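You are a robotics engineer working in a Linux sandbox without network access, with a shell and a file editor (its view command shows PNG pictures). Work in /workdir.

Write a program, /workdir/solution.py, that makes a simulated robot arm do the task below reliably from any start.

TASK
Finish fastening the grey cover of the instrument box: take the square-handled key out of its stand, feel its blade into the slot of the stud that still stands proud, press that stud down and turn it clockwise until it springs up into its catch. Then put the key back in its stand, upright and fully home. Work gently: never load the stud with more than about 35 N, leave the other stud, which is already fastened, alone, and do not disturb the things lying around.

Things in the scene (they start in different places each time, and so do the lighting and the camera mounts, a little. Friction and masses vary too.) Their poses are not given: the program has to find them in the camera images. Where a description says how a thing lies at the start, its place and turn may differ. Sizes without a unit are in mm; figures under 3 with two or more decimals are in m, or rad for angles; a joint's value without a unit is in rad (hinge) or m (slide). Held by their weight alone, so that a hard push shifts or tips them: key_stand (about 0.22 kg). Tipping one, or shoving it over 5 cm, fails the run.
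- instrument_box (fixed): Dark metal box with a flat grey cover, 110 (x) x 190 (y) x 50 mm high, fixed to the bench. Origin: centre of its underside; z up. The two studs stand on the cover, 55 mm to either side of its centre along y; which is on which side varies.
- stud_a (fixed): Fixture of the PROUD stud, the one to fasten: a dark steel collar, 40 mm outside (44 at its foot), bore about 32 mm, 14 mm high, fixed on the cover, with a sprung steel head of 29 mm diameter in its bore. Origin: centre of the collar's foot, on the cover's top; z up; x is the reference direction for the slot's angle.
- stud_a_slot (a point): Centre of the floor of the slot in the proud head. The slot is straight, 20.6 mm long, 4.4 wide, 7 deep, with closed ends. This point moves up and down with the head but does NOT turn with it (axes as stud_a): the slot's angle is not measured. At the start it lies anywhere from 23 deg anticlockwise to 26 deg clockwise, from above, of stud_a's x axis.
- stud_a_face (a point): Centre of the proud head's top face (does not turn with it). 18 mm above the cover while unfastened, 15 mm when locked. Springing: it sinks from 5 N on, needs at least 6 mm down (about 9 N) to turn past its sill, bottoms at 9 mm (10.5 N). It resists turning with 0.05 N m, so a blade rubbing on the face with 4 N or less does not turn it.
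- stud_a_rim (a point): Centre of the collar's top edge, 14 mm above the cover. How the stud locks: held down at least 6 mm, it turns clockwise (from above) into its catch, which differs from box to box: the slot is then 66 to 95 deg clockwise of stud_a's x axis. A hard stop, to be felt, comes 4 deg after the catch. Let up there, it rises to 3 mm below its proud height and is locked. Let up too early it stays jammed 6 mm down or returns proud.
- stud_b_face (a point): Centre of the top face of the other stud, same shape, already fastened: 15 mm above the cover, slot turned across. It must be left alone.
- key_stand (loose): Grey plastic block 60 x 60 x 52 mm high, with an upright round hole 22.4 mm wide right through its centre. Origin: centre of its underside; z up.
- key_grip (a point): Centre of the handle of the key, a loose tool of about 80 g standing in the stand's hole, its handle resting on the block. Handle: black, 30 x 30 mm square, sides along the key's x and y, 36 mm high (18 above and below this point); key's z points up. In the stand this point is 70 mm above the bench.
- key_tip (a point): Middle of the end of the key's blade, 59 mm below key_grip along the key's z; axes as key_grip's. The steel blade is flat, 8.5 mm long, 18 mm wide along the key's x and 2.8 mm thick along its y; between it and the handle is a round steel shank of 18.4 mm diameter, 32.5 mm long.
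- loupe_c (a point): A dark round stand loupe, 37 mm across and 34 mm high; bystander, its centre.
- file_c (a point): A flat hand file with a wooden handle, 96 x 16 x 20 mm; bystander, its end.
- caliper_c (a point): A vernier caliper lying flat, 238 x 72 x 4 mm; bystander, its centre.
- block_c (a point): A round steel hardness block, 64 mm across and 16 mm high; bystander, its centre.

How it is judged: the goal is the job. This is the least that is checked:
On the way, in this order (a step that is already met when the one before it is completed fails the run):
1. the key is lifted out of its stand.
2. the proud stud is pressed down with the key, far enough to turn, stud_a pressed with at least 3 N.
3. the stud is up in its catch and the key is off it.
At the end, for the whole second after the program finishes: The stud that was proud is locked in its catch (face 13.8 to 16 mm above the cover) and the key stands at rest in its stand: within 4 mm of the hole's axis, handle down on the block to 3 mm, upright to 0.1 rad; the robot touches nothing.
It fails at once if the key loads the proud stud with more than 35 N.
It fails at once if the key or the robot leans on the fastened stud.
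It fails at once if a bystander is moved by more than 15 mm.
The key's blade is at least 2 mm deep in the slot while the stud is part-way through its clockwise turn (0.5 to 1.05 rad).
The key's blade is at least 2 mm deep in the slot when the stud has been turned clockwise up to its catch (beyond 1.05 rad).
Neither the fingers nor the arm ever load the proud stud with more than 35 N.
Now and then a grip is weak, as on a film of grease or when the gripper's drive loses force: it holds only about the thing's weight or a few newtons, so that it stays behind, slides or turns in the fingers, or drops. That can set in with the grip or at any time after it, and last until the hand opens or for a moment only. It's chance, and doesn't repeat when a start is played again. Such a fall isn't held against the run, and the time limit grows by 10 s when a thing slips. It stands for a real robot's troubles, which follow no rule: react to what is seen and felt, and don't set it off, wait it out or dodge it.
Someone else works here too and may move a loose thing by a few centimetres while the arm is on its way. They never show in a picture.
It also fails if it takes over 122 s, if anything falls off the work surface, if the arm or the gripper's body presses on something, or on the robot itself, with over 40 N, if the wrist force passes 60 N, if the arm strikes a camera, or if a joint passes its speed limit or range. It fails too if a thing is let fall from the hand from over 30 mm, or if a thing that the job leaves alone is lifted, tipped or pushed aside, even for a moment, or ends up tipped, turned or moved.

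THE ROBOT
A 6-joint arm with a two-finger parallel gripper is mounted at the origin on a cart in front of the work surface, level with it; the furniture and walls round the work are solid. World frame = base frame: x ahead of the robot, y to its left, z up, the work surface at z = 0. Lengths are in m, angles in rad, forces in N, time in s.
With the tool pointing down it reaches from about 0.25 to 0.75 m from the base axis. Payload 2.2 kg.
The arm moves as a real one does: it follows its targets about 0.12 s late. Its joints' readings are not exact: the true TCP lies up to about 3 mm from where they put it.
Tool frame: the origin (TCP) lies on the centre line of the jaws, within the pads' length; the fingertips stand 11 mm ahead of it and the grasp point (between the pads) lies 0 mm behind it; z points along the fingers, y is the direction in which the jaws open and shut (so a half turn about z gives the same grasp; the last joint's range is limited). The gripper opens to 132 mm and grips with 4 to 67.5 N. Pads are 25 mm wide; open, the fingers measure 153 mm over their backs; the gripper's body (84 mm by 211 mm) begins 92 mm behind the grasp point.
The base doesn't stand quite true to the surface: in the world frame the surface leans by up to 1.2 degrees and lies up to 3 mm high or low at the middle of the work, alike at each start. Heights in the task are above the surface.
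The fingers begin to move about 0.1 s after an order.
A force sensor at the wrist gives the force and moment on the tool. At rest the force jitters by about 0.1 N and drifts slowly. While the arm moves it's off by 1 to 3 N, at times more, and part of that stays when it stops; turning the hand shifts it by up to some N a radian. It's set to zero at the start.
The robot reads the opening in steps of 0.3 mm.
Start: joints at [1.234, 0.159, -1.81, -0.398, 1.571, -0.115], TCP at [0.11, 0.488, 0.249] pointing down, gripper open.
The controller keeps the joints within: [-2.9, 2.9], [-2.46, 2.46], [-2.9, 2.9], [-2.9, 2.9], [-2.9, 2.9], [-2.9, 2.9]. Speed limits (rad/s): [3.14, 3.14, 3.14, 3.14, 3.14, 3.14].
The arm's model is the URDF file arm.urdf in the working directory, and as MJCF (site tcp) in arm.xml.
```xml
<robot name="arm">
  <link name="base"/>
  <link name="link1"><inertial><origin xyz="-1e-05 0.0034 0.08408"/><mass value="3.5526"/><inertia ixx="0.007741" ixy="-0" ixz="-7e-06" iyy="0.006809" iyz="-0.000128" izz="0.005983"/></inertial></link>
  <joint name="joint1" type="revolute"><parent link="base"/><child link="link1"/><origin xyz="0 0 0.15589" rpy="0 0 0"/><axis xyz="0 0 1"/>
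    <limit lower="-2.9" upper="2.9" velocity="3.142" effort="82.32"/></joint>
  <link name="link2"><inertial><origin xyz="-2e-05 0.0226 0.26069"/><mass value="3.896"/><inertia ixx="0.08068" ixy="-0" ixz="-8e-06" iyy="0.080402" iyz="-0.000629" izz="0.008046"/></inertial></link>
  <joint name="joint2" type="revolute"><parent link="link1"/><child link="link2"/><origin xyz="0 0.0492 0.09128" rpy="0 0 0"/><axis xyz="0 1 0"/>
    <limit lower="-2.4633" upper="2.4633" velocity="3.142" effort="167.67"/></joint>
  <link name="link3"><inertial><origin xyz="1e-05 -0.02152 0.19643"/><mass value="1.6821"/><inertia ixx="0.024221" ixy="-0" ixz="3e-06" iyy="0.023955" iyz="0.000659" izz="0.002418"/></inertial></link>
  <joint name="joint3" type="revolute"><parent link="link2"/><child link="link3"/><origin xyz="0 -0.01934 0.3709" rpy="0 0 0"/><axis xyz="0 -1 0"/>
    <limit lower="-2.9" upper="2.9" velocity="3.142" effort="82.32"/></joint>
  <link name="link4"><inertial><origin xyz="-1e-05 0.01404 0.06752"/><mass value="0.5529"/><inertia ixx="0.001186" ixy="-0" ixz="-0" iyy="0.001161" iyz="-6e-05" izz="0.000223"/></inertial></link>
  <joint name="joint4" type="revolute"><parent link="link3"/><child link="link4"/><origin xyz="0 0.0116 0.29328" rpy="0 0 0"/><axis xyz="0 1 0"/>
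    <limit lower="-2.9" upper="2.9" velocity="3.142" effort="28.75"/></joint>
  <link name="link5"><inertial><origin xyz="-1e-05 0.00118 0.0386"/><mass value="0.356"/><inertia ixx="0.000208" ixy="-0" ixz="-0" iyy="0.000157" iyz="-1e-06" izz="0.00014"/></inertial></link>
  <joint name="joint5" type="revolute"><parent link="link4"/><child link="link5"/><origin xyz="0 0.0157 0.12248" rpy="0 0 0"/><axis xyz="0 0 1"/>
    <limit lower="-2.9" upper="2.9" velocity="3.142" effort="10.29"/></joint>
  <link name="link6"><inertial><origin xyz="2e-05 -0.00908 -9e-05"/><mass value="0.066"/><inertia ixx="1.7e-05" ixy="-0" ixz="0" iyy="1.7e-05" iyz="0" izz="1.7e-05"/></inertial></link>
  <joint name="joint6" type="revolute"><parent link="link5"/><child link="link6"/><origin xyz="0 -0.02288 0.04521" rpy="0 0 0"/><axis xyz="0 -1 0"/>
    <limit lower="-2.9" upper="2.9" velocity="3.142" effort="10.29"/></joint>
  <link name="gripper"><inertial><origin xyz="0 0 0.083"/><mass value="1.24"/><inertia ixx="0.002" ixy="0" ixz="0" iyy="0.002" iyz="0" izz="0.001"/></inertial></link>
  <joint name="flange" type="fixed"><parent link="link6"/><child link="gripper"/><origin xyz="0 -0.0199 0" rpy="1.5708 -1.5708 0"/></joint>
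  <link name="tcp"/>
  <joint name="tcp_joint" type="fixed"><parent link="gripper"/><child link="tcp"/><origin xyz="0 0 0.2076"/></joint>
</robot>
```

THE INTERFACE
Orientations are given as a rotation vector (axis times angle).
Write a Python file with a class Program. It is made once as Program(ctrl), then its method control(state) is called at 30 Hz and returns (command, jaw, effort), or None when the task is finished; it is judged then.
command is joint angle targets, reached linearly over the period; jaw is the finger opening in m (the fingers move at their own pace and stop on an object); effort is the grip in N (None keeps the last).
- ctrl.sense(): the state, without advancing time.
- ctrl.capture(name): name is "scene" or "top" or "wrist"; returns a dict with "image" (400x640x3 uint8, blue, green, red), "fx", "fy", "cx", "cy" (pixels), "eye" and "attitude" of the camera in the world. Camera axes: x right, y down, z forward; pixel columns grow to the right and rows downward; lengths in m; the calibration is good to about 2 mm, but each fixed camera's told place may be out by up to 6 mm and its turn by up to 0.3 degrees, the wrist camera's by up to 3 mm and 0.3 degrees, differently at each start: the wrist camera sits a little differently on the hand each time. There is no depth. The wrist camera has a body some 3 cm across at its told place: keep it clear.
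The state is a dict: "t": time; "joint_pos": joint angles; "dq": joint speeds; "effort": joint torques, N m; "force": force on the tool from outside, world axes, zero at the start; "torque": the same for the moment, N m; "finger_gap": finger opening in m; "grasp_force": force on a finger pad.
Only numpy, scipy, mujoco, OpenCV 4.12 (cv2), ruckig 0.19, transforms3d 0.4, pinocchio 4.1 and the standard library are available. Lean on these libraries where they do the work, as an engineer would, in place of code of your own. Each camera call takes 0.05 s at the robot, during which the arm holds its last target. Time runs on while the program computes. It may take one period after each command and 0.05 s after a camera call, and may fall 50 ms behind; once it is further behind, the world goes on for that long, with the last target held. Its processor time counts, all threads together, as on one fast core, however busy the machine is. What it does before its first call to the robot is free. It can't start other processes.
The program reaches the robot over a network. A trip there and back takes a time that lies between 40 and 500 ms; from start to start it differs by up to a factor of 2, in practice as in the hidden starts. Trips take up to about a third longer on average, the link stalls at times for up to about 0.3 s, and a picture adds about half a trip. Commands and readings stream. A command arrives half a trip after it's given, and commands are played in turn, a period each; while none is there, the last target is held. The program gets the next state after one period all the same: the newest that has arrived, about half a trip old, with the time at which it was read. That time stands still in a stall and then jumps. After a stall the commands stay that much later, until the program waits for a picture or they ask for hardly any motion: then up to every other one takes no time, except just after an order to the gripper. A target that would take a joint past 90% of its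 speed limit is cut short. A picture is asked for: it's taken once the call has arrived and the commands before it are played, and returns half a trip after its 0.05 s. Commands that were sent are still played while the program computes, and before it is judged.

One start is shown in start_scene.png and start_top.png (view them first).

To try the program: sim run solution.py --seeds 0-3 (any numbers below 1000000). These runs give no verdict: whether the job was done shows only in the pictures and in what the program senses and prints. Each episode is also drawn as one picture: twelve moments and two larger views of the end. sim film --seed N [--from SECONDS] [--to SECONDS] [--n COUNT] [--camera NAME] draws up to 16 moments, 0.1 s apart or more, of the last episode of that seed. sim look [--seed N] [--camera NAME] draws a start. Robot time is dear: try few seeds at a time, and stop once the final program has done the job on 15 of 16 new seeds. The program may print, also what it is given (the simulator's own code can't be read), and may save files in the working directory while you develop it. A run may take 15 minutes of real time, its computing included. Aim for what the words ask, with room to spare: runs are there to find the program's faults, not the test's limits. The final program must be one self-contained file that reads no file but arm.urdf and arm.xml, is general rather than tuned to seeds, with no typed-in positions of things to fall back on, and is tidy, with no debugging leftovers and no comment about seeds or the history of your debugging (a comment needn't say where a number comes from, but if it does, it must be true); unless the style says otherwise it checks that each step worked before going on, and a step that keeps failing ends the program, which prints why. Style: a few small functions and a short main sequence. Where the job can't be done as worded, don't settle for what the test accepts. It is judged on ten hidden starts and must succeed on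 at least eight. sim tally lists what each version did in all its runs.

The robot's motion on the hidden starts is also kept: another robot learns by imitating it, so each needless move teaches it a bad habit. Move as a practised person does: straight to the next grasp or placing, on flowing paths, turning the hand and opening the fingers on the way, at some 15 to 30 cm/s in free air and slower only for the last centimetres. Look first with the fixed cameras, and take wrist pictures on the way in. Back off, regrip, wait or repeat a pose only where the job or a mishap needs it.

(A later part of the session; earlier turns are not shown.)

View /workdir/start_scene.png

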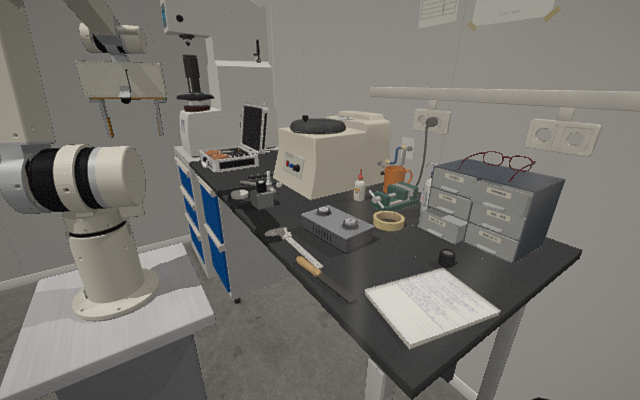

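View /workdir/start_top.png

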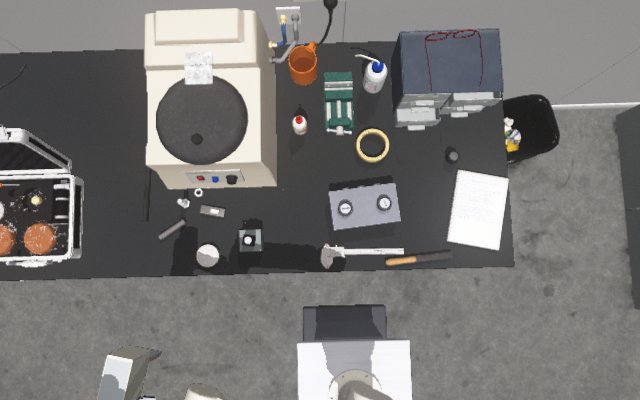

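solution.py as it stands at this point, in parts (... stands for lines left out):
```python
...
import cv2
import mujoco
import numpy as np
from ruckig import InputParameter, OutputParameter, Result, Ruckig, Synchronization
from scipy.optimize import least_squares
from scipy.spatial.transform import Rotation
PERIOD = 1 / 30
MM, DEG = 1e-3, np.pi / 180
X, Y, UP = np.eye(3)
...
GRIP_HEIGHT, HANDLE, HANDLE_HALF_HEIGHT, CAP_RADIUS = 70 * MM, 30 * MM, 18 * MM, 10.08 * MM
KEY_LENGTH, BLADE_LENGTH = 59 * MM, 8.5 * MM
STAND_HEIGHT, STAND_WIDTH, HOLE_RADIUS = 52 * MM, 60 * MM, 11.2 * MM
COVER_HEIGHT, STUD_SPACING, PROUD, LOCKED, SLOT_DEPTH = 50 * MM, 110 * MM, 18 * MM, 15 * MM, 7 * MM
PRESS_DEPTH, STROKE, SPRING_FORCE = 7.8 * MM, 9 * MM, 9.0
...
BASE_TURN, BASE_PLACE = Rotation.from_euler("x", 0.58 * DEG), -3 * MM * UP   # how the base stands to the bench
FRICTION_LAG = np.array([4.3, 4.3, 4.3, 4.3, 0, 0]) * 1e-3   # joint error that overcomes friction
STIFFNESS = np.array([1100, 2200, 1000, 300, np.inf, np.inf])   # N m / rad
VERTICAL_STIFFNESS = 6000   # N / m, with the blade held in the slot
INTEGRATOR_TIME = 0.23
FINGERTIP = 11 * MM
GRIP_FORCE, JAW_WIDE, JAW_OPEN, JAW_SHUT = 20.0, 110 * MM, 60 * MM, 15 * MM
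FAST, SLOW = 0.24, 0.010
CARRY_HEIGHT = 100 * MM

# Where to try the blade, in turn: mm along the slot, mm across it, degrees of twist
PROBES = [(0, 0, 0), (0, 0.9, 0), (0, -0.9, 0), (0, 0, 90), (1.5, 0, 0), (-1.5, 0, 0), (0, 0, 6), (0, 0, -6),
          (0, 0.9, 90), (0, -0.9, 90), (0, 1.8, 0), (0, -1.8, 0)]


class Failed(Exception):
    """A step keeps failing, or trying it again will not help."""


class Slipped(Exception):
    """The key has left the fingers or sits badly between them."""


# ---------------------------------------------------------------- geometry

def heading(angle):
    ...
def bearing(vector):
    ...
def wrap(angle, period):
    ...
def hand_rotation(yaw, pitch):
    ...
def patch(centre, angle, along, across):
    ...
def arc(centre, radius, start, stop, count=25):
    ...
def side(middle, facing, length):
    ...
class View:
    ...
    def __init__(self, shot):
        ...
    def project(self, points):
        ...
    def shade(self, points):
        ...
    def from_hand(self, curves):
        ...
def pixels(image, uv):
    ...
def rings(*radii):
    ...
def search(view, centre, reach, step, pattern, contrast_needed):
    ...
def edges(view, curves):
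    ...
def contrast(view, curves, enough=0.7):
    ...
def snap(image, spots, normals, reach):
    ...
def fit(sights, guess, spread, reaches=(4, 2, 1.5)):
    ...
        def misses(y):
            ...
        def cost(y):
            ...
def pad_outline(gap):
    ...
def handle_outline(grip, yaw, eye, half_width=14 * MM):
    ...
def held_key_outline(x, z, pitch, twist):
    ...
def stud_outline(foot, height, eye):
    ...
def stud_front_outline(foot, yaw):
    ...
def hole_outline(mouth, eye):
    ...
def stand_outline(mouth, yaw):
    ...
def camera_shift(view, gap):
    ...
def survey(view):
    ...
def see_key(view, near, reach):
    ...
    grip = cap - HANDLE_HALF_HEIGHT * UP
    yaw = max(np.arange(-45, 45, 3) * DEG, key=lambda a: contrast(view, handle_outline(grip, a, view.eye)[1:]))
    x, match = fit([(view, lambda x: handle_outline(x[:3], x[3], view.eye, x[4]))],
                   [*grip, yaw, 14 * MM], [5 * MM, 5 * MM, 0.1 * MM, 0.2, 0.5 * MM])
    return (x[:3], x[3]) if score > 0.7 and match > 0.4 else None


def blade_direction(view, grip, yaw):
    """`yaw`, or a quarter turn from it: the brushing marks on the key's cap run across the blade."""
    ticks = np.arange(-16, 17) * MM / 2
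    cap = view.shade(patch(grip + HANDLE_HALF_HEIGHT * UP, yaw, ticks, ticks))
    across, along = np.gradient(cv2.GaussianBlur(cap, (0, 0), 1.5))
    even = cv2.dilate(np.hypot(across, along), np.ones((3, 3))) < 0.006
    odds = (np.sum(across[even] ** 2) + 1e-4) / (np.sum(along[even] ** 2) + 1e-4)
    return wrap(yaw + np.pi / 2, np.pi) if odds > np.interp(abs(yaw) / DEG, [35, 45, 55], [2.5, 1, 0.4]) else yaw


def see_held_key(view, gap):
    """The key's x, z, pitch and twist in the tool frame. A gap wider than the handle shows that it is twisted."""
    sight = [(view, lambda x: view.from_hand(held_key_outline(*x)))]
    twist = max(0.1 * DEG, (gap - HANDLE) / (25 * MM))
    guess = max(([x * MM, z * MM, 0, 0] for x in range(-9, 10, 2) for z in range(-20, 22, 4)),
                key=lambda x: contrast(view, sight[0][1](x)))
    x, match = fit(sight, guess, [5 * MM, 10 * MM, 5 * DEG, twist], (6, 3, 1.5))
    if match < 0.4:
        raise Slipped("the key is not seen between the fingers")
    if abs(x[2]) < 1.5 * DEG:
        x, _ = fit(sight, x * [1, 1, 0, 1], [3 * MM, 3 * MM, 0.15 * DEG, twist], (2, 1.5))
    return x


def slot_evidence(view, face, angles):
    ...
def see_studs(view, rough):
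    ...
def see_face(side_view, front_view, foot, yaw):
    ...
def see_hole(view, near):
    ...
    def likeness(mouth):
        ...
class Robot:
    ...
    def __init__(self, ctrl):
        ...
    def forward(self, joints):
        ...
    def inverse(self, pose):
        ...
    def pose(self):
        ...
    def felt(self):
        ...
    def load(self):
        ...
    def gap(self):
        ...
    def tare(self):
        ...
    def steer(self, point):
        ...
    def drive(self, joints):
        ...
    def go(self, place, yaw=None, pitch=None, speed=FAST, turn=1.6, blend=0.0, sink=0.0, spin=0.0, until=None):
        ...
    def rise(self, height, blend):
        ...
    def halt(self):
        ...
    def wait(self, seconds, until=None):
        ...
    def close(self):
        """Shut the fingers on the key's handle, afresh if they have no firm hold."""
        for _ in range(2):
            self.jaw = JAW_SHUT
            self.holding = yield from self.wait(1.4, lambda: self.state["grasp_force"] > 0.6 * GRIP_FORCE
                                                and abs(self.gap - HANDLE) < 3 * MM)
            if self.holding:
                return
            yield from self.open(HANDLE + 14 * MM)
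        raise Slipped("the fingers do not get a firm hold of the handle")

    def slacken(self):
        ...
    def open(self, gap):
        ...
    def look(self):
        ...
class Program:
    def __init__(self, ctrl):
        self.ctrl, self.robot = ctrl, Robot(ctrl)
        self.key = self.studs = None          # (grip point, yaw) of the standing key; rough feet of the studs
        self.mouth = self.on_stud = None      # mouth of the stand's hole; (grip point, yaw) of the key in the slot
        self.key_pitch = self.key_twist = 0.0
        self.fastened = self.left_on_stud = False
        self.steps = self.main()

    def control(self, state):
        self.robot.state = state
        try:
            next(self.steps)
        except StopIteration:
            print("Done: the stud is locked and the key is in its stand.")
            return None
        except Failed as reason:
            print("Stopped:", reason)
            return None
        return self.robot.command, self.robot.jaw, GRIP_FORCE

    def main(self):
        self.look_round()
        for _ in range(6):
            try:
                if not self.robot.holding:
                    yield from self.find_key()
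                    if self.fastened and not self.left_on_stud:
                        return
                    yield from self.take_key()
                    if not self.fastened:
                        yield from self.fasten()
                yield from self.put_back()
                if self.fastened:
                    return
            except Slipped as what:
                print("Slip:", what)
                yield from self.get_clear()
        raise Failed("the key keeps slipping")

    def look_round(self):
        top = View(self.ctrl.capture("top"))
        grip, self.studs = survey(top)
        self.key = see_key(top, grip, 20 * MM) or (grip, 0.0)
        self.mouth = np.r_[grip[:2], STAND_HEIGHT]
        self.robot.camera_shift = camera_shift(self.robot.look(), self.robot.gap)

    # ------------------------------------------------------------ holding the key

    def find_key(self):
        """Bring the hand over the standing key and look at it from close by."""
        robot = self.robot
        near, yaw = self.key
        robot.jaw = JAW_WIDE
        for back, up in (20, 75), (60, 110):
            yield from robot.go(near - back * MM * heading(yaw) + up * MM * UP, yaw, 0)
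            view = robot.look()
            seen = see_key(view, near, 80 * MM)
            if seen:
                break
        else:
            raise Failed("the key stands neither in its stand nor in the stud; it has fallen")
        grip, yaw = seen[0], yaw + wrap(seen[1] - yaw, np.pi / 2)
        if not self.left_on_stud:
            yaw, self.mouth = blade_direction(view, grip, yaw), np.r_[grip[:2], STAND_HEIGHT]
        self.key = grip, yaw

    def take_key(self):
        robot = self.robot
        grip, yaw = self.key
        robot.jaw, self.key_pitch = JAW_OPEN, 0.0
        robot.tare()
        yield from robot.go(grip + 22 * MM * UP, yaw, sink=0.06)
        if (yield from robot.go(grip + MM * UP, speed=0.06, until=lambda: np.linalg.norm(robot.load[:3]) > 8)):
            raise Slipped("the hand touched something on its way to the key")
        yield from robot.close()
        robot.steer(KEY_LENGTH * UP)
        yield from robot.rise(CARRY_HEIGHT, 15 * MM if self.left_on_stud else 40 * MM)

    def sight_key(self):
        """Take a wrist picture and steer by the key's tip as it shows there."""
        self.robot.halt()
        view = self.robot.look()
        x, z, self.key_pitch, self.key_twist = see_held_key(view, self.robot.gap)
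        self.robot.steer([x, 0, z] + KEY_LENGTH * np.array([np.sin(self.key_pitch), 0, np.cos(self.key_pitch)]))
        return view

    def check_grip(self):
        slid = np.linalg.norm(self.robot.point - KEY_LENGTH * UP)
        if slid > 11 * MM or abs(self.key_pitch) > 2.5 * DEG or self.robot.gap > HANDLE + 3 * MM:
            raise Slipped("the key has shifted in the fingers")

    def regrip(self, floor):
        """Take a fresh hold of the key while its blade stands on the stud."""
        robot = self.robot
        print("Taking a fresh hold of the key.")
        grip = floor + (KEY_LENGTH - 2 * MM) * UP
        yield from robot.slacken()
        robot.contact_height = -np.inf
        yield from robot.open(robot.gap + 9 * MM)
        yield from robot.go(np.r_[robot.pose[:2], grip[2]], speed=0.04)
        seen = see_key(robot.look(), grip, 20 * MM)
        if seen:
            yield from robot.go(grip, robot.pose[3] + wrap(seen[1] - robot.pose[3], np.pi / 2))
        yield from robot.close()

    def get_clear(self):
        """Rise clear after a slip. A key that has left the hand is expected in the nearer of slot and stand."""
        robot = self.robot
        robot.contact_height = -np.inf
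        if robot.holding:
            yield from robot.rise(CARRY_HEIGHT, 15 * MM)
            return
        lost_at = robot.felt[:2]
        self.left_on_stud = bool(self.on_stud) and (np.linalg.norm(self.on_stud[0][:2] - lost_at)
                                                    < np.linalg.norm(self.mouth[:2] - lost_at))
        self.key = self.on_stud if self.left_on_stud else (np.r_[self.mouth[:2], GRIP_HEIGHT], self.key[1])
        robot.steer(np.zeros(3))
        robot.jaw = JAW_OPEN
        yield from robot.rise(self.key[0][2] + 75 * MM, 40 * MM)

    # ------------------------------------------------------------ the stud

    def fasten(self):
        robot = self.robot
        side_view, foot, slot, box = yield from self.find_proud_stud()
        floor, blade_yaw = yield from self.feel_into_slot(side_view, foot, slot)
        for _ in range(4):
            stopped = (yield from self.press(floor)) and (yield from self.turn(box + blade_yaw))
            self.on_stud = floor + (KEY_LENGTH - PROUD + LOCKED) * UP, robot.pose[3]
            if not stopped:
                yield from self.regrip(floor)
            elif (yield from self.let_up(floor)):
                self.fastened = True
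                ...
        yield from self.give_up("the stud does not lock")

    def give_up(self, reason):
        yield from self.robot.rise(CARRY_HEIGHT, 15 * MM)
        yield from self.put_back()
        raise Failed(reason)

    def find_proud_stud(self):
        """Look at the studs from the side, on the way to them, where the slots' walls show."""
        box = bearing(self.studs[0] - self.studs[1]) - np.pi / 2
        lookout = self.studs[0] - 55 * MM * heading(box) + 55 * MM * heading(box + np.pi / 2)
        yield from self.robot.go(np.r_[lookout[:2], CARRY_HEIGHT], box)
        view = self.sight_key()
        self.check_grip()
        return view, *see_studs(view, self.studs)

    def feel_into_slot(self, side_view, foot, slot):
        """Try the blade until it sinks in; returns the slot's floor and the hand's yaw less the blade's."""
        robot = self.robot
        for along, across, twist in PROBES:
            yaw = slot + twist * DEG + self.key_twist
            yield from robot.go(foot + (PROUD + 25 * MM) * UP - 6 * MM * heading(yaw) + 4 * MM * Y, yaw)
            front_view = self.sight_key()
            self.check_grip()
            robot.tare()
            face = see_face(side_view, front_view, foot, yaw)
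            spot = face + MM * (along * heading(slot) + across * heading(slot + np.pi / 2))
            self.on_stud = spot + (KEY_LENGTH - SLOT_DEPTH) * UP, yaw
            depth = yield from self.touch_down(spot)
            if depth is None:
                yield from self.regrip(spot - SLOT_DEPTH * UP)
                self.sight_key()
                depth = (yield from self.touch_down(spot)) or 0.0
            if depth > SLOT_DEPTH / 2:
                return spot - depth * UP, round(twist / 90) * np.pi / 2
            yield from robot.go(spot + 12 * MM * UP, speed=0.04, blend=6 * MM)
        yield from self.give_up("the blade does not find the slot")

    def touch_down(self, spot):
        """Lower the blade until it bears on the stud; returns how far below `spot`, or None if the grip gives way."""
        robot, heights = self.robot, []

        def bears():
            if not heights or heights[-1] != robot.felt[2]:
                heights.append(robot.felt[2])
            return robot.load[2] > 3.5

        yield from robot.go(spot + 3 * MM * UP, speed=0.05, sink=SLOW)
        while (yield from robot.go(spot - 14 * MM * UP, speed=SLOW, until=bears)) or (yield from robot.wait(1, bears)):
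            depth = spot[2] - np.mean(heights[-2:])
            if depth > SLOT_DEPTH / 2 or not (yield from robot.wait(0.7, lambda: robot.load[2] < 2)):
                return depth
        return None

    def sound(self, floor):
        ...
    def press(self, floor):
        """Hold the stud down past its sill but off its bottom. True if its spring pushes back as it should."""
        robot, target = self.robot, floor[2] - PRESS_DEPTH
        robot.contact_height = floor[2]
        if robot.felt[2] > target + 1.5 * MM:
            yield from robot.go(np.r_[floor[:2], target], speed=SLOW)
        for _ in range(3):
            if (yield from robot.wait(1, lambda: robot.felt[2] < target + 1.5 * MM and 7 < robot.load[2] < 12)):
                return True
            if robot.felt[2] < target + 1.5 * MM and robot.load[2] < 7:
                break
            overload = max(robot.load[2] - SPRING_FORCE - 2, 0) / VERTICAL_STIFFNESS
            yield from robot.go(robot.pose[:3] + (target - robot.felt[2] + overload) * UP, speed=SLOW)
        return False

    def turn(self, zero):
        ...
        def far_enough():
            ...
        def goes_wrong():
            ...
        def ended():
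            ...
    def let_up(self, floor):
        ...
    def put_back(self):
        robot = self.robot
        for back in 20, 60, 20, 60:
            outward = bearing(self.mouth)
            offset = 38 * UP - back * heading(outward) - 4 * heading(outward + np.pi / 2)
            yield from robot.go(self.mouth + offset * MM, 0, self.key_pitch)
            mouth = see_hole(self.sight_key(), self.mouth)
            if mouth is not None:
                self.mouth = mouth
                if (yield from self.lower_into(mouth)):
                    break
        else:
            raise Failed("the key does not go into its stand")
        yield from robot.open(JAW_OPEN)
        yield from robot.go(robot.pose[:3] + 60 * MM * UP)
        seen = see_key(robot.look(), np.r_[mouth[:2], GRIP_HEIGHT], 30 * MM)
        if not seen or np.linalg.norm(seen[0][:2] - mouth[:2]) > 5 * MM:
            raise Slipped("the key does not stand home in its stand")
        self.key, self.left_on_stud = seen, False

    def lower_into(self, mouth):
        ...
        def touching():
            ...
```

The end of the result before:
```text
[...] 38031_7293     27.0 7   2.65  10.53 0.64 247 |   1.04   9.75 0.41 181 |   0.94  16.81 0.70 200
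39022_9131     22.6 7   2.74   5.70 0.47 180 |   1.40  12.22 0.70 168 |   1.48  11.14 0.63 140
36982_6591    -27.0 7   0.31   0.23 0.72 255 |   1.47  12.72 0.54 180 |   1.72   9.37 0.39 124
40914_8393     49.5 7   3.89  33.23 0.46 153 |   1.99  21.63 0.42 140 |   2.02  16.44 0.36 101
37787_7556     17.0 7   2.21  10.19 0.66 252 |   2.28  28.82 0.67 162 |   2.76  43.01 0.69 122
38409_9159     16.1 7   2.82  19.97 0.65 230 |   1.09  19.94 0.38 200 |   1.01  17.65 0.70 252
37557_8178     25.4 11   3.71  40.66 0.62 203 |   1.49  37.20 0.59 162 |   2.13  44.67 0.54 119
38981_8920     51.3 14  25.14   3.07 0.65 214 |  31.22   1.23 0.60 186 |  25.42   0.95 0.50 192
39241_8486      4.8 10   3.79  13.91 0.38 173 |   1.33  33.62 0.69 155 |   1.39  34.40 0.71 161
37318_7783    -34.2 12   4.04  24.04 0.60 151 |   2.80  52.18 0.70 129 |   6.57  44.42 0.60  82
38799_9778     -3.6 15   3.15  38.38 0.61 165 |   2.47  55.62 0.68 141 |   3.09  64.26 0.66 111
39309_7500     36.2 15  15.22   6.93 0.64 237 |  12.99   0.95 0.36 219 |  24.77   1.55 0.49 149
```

```bash
cd /workdir && python3 - <<'EOF'
s=open('solution.py').read()
def rep(a,b):
    global s
    assert s.count(a)==1,(a,s.count(a))
    s=s.replace(a,b)
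def between(a,b,new):
    global s
    i=s.index(a); j=s.index(b,i); s=s[:i]+new+s[j:]

between('PROBES = [','\n\n\nclass Failed','''PROBES = [(0, 0, 0), (0, 0.9, 0), (0, -0.9, 0), (1.5, 0, 0), (-1.5, 0, 0), (0, 0, 90), (0, 0, 6), (0, 0, -6),
          (0, 0.9, 90), (0, -0.9, 90), (0, 1.8, 0), (0, -1.8, 0)]''')
between('def blade_direction','def see_held_key','''def crosswise_odds(view, cap, yaw):
    """Odds that the blade lies across `yaw`, not along it: the brushing marks on the key's cap run across the blade."""
    ticks = np.arange(-16, 17) * MM / 2
    across, along = np.gradient(cv2.GaussianBlur(view.shade(patch(cap, yaw, ticks, ticks)), (0, 0), 1.5))
    even = cv2.dilate(np.hypot(across, along), np.ones((3, 3))) < 0.006
    return (np.sum(across[even] ** 2) + 1e-4) / (np.sum(along[even] ** 2) + 1e-4)


''')
rep('''    """The key's x, z, pitch and twist in the tool frame. A gap wider than the handle shows that it is twisted."""''',
    '''    """The key's x, z, pitch and twist in the tool frame, or None. A gap wider than the handle shows a twist."""''')
rep('''        raise Slipped("the key is not seen between the fingers")
''','''        return None
''')
between('''        self.key = self.studs = None''','''        self.steps = self.main()''','''        self.studs = self.mouth = None        # rough feet of the studs; mouth of the stand's hole
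        self.in_stand = self.on_stud = None   # the key's (grip point, blade direction) in either place
        self.key_pitch = self.key_twist = 0.0
        self.crosswise = 0.0                  # a quarter turn if the blade lies across the fingers
        self.fastened = False
''')
between('''    def main(self):''','''    def sight_key(self):''','''    def main(self):
        self.look_round()
        for _ in range(6):
            try:
                if not self.robot.holding:
                    key = yield from self.find_key()
                    if self.fastened and key is self.in_stand:
                        return
                    yield from self.take_key(*key)
                    if not self.fastened:
                        yield from self.fasten()
                yield from self.put_back()
                if self.fastened:
                    return
            except Slipped as what:
                print("Slip:", what)
                self.robot.contact_height = -np.inf
        raise Failed("the key keeps slipping")

    def look_round(self):
        top = View(self.ctrl.capture("top"))
        grip, self.studs = survey(top)
        self.in_stand = see_key(top, grip, 20 * MM) or (grip, 0.0)
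        self.robot.camera_shift = camera_shift(self.robot.look(), self.robot.gap)

    # ------------------------------------------------------------ holding the key

    def find_key(self):
        """Grip point and blade direction of the key, which stands in its stand or, after a slip, in the slot."""
        robot = self.robot
        robot.steer(np.zeros(3))
        places = filter(None, [self.in_stand, self.on_stud])
        for place in sorted(places, key=lambda place: np.linalg.norm(place[0] - robot.felt[:3])):
            seen = yield from self.look_for_key(*place)
            if seen and place is self.on_stud:
                return seen[1:]
            if seen:
                view, grip, yaw = seen
                odds_needed = np.interp(abs(yaw) / DEG, [35, 45, 55], [1.5, 1, 0.67])
                if crosswise_odds(view, grip + HANDLE_HALF_HEIGHT * UP, yaw) > odds_needed:
                    yaw = wrap(yaw + np.pi / 2, np.pi)
                self.in_stand, self.mouth = (grip, yaw), np.r_[grip[:2], STAND_HEIGHT]
                return self.in_stand
        raise Failed("the key stands neither in its stand nor in the stud; it has fallen")

    def look_for_key(self, near, yaw):
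        """Bring the open hand over a place; returns the picture and the grip point and yaw of a key there, or None."""
        robot = self.robot
        robot.jaw = max(robot.jaw, JAW_OPEN)
        yield from robot.rise(near[2] + 75 * MM, 40 * MM)
        robot.jaw = JAW_WIDE
        for back, up in (20, 75), (60, 110):
            yield from robot.go(near - back * MM * heading(yaw) + up * MM * UP, yaw, 0)
            view = robot.look()
            seen = see_key(view, near, 80 * MM)
            if seen:
                return view, seen[0], yaw + wrap(seen[1] - yaw, np.pi / 2)
        return None

    def take_key(self, grip, yaw):
        robot = self.robot
        robot.jaw, self.key_pitch = JAW_OPEN, 0.0
        robot.tare()
        yield from robot.go(grip + 22 * MM * UP, yaw, sink=0.06)
        if (yield from robot.go(grip + MM * UP, speed=0.06, until=lambda: np.linalg.norm(robot.load[:3]) > 8)):
            raise Slipped("the hand touched something on its way to the key")
        yield from robot.close()
        yield from robot.rise(CARRY_HEIGHT, 15 * MM if grip[2] > CARRY_HEIGHT else 40 * MM)

''')
rep('''            if self.holding:
                return
            yield from self.open''','''            if self.holding:
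                self.steer(KEY_LENGTH * UP)
                return
            yield from self.open''')
rep('''"""Shut the fingers on the key's handle, afresh if they have no firm hold."""''','''"""Shut the fingers on the key's handle, afresh if they have no firm hold, and steer by its tip."""''')
between('''    def sight_key(self):''','''    def check_grip''','''    def sight_key(self):
        """Take a wrist picture and steer by the key's tip as it shows there."""
        robot = self.robot
        robot.halt()
        view = robot.look()
        seen = see_held_key(view, robot.gap)
        if seen is None:
            robot.holding = robot.state["grasp_force"] > 1
            raise Slipped("the key is not seen between the fingers")
        x, z, self.key_pitch, self.key_twist = seen
        robot.steer([x, 0, z] + KEY_LENGTH * np.array([np.sin(self.key_pitch), 0, np.cos(self.key_pitch)]))
        return view

''')
between('''    def regrip(self''','''    def find_proud_stud''','''    def regrip(self, floor):
        """Take a fresh hold of the key while its blade stands on the stud, from the sides to which it can lean."""
        robot = self.robot
        print("Taking a fresh hold of the key.")
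        grip, yaw = floor + (KEY_LENGTH - 2 * MM) * UP, robot.pose[3] - self.crosswise
        yield from robot.slacken()
        robot.contact_height = -np.inf
        yield from robot.open(80 * MM if self.crosswise else robot.gap + 9 * MM)
        yield from robot.go(np.r_[robot.pose[:2], grip[2]], speed=0.04)
        seen = see_key(robot.look(), grip, 25 * MM)
        yield from robot.go(grip, yaw + wrap(seen[1] - yaw, np.pi / 2) if seen else yaw)
        self.crosswise = 0.0
        yield from robot.close()

    # ------------------------------------------------------------ the stud

    def fasten(self):
        robot = self.robot
        side_view, foot, slot, box = yield from self.find_proud_stud()
        floor = yield from self.feel_into_slot(side_view, foot, slot)
        for _ in range(4):
            stopped = (yield from self.press(floor)) and (yield from self.turn(box + self.crosswise))
            self.on_stud = floor + (KEY_LENGTH - PROUD + LOCKED) * UP, robot.pose[3] - self.crosswise
            if not stopped:
                yield from self.regrip(floor)
            elif (yield from self.let_up(floor)):
                self.fastened = True
                yield from robot.go(floor + SLOT_DEPTH * UP, speed=0.025, sink=-0.025)
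                return
            floor = yield from self.sound(floor)
        yield from self.give_up("the stud does not lock")

    def give_up(self, reason):
        yield from self.put_back()
        raise Failed(reason)

''')
rep('''        self.check_grip()
        return view, *see_studs''','''        self.check_grip()
        cap, = view.from_hand([self.robot.point - (KEY_LENGTH + HANDLE_HALF_HEIGHT) * UP])
        self.crosswise = np.pi / 2 if crosswise_odds(view, cap, box) > 1.5 else 0.0
        return view, *see_studs''')
between('''    def feel_into_slot''','''    def touch_down''','''    def feel_into_slot(self, side_view, foot, slot):
        """Try the blade until it sinks in; returns the place of the slot's floor."""
        robot, crosswise = self.robot, self.crosswise
        for along, across, twist in PROBES:
            self.crosswise = np.pi / 2 - crosswise if twist == 90 else crosswise
            yaw = slot + self.crosswise + wrap(twist, 90) * DEG + self.key_twist
            yield from robot.go(foot + (PROUD + 25 * MM) * UP - 6 * MM * heading(yaw) + 4 * MM * Y, yaw)
            front_view = self.sight_key()
            self.check_grip()
            robot.tare()
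            face = see_face(side_view, front_view, foot, yaw)
            spot = face + MM * (along * heading(slot) + across * heading(slot + np.pi / 2))
            self.on_stud = spot + (KEY_LENGTH - SLOT_DEPTH) * UP, slot
            floor = yield from self.touch_down(spot)
            if floor is None:
                yield from self.regrip(spot - SLOT_DEPTH * UP)
                floor, crosswise = (yield from self.sound(spot - SLOT_DEPTH * UP)), self.crosswise
            if floor[2] < spot[2] - SLOT_DEPTH / 2:
                return floor
            robot.contact_height = -np.inf
            yield from robot.go(spot + 12 * MM * UP, speed=0.04, blend=6 * MM)
        yield from self.give_up("the blade does not find the slot")

''')
rep('''"""Lower the blade until it bears on the stud; returns how far below `spot`, or None if the grip gives way."""''',
    '''"""Lower the blade through `spot` until it bears on the stud; returns where, or None if the grip gives way."""''')
rep('''                return depth
''','''                return spot - depth * UP
''')
rep('''        robot = self.robot
        limit = floor - 2 * STROKE * UP
''','''        robot = self.robot
        self.sight_key()
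        floor = np.r_[robot.pose[:2], floor[2]]
        limit = floor - 2 * STROKE * UP
''')
rep('''            overload = max(robot.load[2] - SPRING_FORCE - 2, 0) / VERTICAL_STIFFNESS
            yield from robot.go(robot.pose[:3] + (target - robot.felt[2] + overload) * UP, speed=SLOW)
''','''            lift, overload = target - robot.felt[2], robot.load[2] - SPRING_FORCE - 2
            if overload > 0:
                lift = max(lift, 0) + overload / VERTICAL_STIFFNESS
            yield from robot.go(robot.pose[:3] + lift * UP, speed=SLOW)
''')
rep('''        robot = self.robot
        for back in 20, 60, 20, 60:
''','''        robot = self.robot
        yield from robot.rise(CARRY_HEIGHT, 15 * MM)
        for back in 20, 60, 20, 60:
''')
rep('''                self.mouth = mouth
''','''                self.mouth, self.in_stand = mouth, (np.r_[mouth[:2], GRIP_HEIGHT], -self.crosswise)
''')
rep('''        seen = see_key(robot.look(), np.r_[mouth[:2], GRIP_HEIGHT], 30 * MM)
''','''        seen = see_key(robot.look(), self.in_stand[0], 30 * MM)
''')
rep('''        self.key, self.left_on_stud = seen, False
''','')
open('solution.py','w').write(s)
EOF
awk 'length>120{print FILENAME": "FNR": "length}' solution.py; sed -n '/^class Program/,$p' solution.py
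```

```text
class Program:
    def __init__(self, ctrl):
        self.ctrl, self.robot = ctrl, Robot(ctrl)
        self.studs = self.mouth = None        # rough feet of the studs; mouth of the stand's hole
        self.in_stand = self.on_stud = None   # the key's (grip point, blade direction) in either place
        self.key_pitch = self.key_twist = 0.0
        self.crosswise = 0.0                  # a quarter turn if the blade lies across the fingers
        self.fastened = False
        self.steps = self.main()

    def control(self, state):
        self.robot.state = state
        try:
            next(self.steps)
        except StopIteration:
            print("Done: the stud is locked and the key is in its stand.")
            return None
        except Failed as reason:
            print("Stopped:", reason)
            return None
        return self.robot.command, self.robot.jaw, GRIP_FORCE

    def main(self):
        self.look_round()
        for _ in range(6):
            try:
                if not self.robot.holding:
                    key = yield from self.find_key()
                    if self.fastened and key is self.in_stand:
                        return
                    yield from self.take_key(*key)
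                    if not self.fastened:
                        yield from self.fasten()
                yield from self.put_back()
                if self.fastened:
                    return
            except Slipped as what:
                print("Slip:", what)
                self.robot.contact_height = -np.inf
        raise Failed("the key keeps slipping")

    def look_round(self):
        top = View(self.ctrl.capture("top"))
        grip, self.studs = survey(top)
        self.in_stand = see_key(top, grip, 20 * MM) or (grip, 0.0)
        self.robot.camera_shift = camera_shift(self.robot.look(), self.robot.gap)

    # ------------------------------------------------------------ holding the key

    def find_key(self):
        """Grip point and blade direction of the key, which stands in its stand or, after a slip, in the slot."""
        robot = self.robot
        robot.steer(np.zeros(3))
        places = filter(None, [self.in_stand, self.on_stud])
        for place in sorted(places, key=lambda place: np.linalg.norm(place[0] - robot.felt[:3])):
            seen = yield from self.look_for_key(*place)
            if seen and place is self.on_stud:
                return seen[1:]
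            if seen:
                view, grip, yaw = seen
                odds_needed = np.interp(abs(yaw) / DEG, [35, 45, 55], [1.5, 1, 0.67])
                if crosswise_odds(view, grip + HANDLE_HALF_HEIGHT * UP, yaw) > odds_needed:
                    yaw = wrap(yaw + np.pi / 2, np.pi)
                self.in_stand, self.mouth = (grip, yaw), np.r_[grip[:2], STAND_HEIGHT]
                return self.in_stand
        raise Failed("the key stands neither in its stand nor in the stud; it has fallen")

    def look_for_key(self, near, yaw):
        """Bring the open hand over a place; returns the picture and the grip point and yaw of a key there, or None."""
        robot = self.robot
        robot.jaw = max(robot.jaw, JAW_OPEN)
        yield from robot.rise(near[2] + 75 * MM, 40 * MM)
        robot.jaw = JAW_WIDE
        for back, up in (20, 75), (60, 110):
            yield from robot.go(near - back * MM * heading(yaw) + up * MM * UP, yaw, 0)
            view = robot.look()
            seen = see_key(view, near, 80 * MM)
            if seen:
                return view, seen[0], yaw + wrap(seen[1] - yaw, np.pi / 2)
        return None

    def take_key(self, grip, yaw):
        robot = self.robot
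        robot.jaw, self.key_pitch = JAW_OPEN, 0.0
        robot.tare()
        yield from robot.go(grip + 22 * MM * UP, yaw, sink=0.06)
        if (yield from robot.go(grip + MM * UP, speed=0.06, until=lambda: np.linalg.norm(robot.load[:3]) > 8)):
            raise Slipped("the hand touched something on its way to the key")
        yield from robot.close()
        yield from robot.rise(CARRY_HEIGHT, 15 * MM if grip[2] > CARRY_HEIGHT else 40 * MM)

    def sight_key(self):
        """Take a wrist picture and steer by the key's tip as it shows there."""
        robot = self.robot
        robot.halt()
        view = robot.look()
        seen = see_held_key(view, robot.gap)
        if seen is None:
            robot.holding = robot.state["grasp_force"] > 1
            raise Slipped("the key is not seen between the fingers")
        x, z, self.key_pitch, self.key_twist = seen
        robot.steer([x, 0, z] + KEY_LENGTH * np.array([np.sin(self.key_pitch), 0, np.cos(self.key_pitch)]))
        return view

    def check_grip(self):
        slid = np.linalg.norm(self.robot.point - KEY_LENGTH * UP)
        if slid > 11 * MM or abs(self.key_pitch) > 2.5 * DEG or self.robot.gap > HANDLE + 3 * MM:
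            raise Slipped("the key has shifted in the fingers")

    def regrip(self, floor):
        """Take a fresh hold of the key while its blade stands on the stud, from the sides to which it can lean."""
        robot = self.robot
        print("Taking a fresh hold of the key.")
        grip, yaw = floor + (KEY_LENGTH - 2 * MM) * UP, robot.pose[3] - self.crosswise
        yield from robot.slacken()
        robot.contact_height = -np.inf
        yield from robot.open(80 * MM if self.crosswise else robot.gap + 9 * MM)
        yield from robot.go(np.r_[robot.pose[:2], grip[2]], speed=0.04)
        seen = see_key(robot.look(), grip, 25 * MM)
        yield from robot.go(grip, yaw + wrap(seen[1] - yaw, np.pi / 2) if seen else yaw)
        self.crosswise = 0.0
        yield from robot.close()

    # ------------------------------------------------------------ the stud

    def fasten(self):
        robot = self.robot
        side_view, foot, slot, box = yield from self.find_proud_stud()
        floor = yield from self.feel_into_slot(side_view, foot, slot)
        for _ in range(4):
            stopped = (yield from self.press(floor)) and (yield from self.turn(box + self.crosswise))
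            self.on_stud = floor + (KEY_LENGTH - PROUD + LOCKED) * UP, robot.pose[3] - self.crosswise
            if not stopped:
                yield from self.regrip(floor)
            elif (yield from self.let_up(floor)):
                self.fastened = True
                yield from robot.go(floor + SLOT_DEPTH * UP, speed=0.025, sink=-0.025)
                return
            floor = yield from self.sound(floor)
        yield from self.give_up("the stud does not lock")

    def give_up(self, reason):
        yield from self.put_back()
        raise Failed(reason)

    def find_proud_stud(self):
        """Look at the studs from the side, on the way to them, where the slots' walls show."""
        box = bearing(self.studs[0] - self.studs[1]) - np.pi / 2
        lookout = self.studs[0] - 55 * MM * heading(box) + 55 * MM * heading(box + np.pi / 2)
        yield from self.robot.go(np.r_[lookout[:2], CARRY_HEIGHT], box)
        view = self.sight_key()
        self.check_grip()
        cap, = view.from_hand([self.robot.point - (KEY_LENGTH + HANDLE_HALF_HEIGHT) * UP])
        self.crosswise = np.pi / 2 if crosswise_odds(view, cap, box) > 1.5 else 0.0
        return view, *see_studs(view, self.studs)

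    def feel_into_slot(self, side_view, foot, slot):
        """Try the blade until it sinks in; returns the place of the slot's floor."""
        robot, crosswise = self.robot, self.crosswise
        for along, across, twist in PROBES:
            self.crosswise = np.pi / 2 - crosswise if twist == 90 else crosswise
            yaw = slot + self.crosswise + wrap(twist, 90) * DEG + self.key_twist
            yield from robot.go(foot + (PROUD + 25 * MM) * UP - 6 * MM * heading(yaw) + 4 * MM * Y, yaw)
            front_view = self.sight_key()
            self.check_grip()
            robot.tare()
            face = see_face(side_view, front_view, foot, yaw)
            spot = face + MM * (along * heading(slot) + across * heading(slot + np.pi / 2))
            self.on_stud = spot + (KEY_LENGTH - SLOT_DEPTH) * UP, slot
            floor = yield from self.touch_down(spot)
            if floor is None:
                yield from self.regrip(spot - SLOT_DEPTH * UP)
                floor, crosswise = (yield from self.sound(spot - SLOT_DEPTH * UP)), self.crosswise
            if floor[2] < spot[2] - SLOT_DEPTH / 2:
                return floor
            robot.contact_height = -np.inf
            yield from robot.go(spot + 12 * MM * UP, speed=0.04, blend=6 * MM)
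        yield from self.give_up("the blade does not find the slot")

    def touch_down(self, spot):
        """Lower the blade through `spot` until it bears on the stud; returns where, or None if the grip gives way."""
        robot, heights = self.robot, []

        def bears():
            if not heights or heights[-1] != robot.felt[2]:
                heights.append(robot.felt[2])
            return robot.load[2] > 3.5

        yield from robot.go(spot + 3 * MM * UP, speed=0.05, sink=SLOW)
        while (yield from robot.go(spot - 14 * MM * UP, speed=SLOW, until=bears)) or (yield from robot.wait(1, bears)):
            depth = spot[2] - np.mean(heights[-2:])
            if depth > SLOT_DEPTH / 2 or not (yield from robot.wait(0.7, lambda: robot.load[2] < 2)):
                return spot - depth * UP
        return None

    def sound(self, floor):
        """The slot's floor for a fresh hold of the key, from where the stud bottoms."""
        robot = self.robot
        self.sight_key()
        floor = np.r_[robot.pose[:2], floor[2]]
        limit = floor - 2 * STROKE * UP
        yield from robot.go(limit, speed=0.006, until=lambda: robot.load[2] > 3.5)
        robot.contact_height = floor[2]
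        if (yield from robot.go(limit, speed=0.0025, until=lambda: robot.load[2] > SPRING_FORCE + 3)):
            floor = np.r_[floor[:2], robot.felt[2] + STROKE]
            robot.halt()
            yield from robot.go(robot.pose[:3] + 1.5 * MM * UP, speed=SLOW)
        return floor

    def press(self, floor):
        """Hold the stud down past its sill but off its bottom. True if its spring pushes back as it should."""
        robot, target = self.robot, floor[2] - PRESS_DEPTH
        robot.contact_height = floor[2]
        if robot.felt[2] > target + 1.5 * MM:
            yield from robot.go(np.r_[floor[:2], target], speed=SLOW)
        for _ in range(3):
            if (yield from robot.wait(1, lambda: robot.felt[2] < target + 1.5 * MM and 7 < robot.load[2] < 12)):
                return True
            if robot.felt[2] < target + 1.5 * MM and robot.load[2] < 7:
                break
            lift, overload = target - robot.felt[2], robot.load[2] - SPRING_FORCE - 2
            if overload > 0:
                lift = max(lift, 0) + overload / VERTICAL_STIFFNESS
            yield from robot.go(robot.pose[:3] + lift * UP, speed=SLOW)
        return False

    def turn(self, zero):
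        """Turn clockwise, slowly where the stop may be; `zero` is the yaw with the blade along the box's x axis.

        True if the stop was felt there.
        """
        robot, place, creep = self.robot, self.robot.pose[:3], 8 * DEG
        start, free, trace = robot.felt[3], robot.load[5], []

        def far_enough():
            return robot.felt[3] < zero - 68 * DEG

        def goes_wrong():
            return not 4.5 < robot.load[2] < 20 or robot.gap > HANDLE + 4 * MM

        def ended():
            yaw = robot.felt[3]
            trace.append((yaw, robot.load[5]))
            running = [moment for at, moment in trace if yaw + 7 * DEG < at < min(yaw + 25 * DEG, start - 10 * DEG)]
            rising = len(running) > 4 and min(moment for _, moment in trace[-3:]) > np.median(running) + 0.03
            return goes_wrong() or robot.load[5] > free + 0.18 or rising and far_enough()

        early = start > zero - 60 * DEG and (
            yield from robot.go(place, zero - 70 * DEG, turn=45 * DEG, spin=-creep, until=ended))
        felt = early or (yield from robot.go(place, zero - 122 * DEG, turn=creep, until=ended))
        stopped = felt and far_enough() and not goes_wrong()
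        robot.halt()
        yield from robot.go(place, min(robot.felt[3] + 6 * DEG, robot.pose[3] + 11 * DEG))
        return stopped

    def let_up(self, floor):
        """Ease off. True if the stud follows the blade up to its locked height and no further."""
        robot = self.robot
        robot.contact_height = floor[2] - (PROUD - LOCKED)
        free = np.clip(robot.load[2] - 8.3, -1, 2)
        yield from robot.go(floor + SLOT_DEPTH * UP, speed=SLOW, until=lambda: robot.load[2] < free)
        rest, robot.contact_height = robot.felt[2], -np.inf
        return abs(floor[2] - rest - (PROUD - LOCKED)) < 1.6 * MM

    # ------------------------------------------------------------ the stand

    def put_back(self):
        robot = self.robot
        yield from robot.rise(CARRY_HEIGHT, 15 * MM)
        for back in 20, 60, 20, 60:
            outward = bearing(self.mouth)
            offset = 38 * UP - back * heading(outward) - 4 * heading(outward + np.pi / 2)
            yield from robot.go(self.mouth + offset * MM, 0, self.key_pitch)
            mouth = see_hole(self.sight_key(), self.mouth)
            if mouth is not None:
                self.mouth, self.in_stand = mouth, (np.r_[mouth[:2], GRIP_HEIGHT], -self.crosswise)
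                if (yield from self.lower_into(mouth)):
                    break
        else:
            raise Failed("the key does not go into its stand")
        yield from robot.open(JAW_OPEN)
        yield from robot.go(robot.pose[:3] + 60 * MM * UP)
        seen = see_key(robot.look(), self.in_stand[0], 30 * MM)
        if not seen or np.linalg.norm(seen[0][:2] - mouth[:2]) > 5 * MM:
            raise Slipped("the key does not stand home in its stand")

    def lower_into(self, mouth):
        """Lower the key into the hole until its handle rests on the block. False if it caught on the rim."""
        robot = self.robot
        home = mouth - min(KEY_LENGTH - HANDLE_HALF_HEIGHT, robot.point[2] - FINGERTIP - 4 * MM) * UP

        def touching():
            return robot.load[2] > 3

        robot.tare()
        yield from robot.go(mouth + 4 * MM * UP, pitch=self.key_pitch, speed=0.08, sink=0.015)
        yield from robot.go(home, speed=0.015, until=lambda: touching() or robot.felt[2] < mouth[2] - BLADE_LENGTH - MM)
        if touching():
            robot.halt()
            yield from robot.go(mouth + 20 * MM * UP, speed=0.05, blend=8 * MM)
            return False
        yield from robot.go(home + 3 * MM * UP, speed=0.05, sink=SLOW, until=lambda: robot.load[2] > 5)
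        yield from robot.go(home - 1.5 * MM * UP, speed=SLOW, until=touching)
        yield from robot.wait(0.5, touching)
        return True
```

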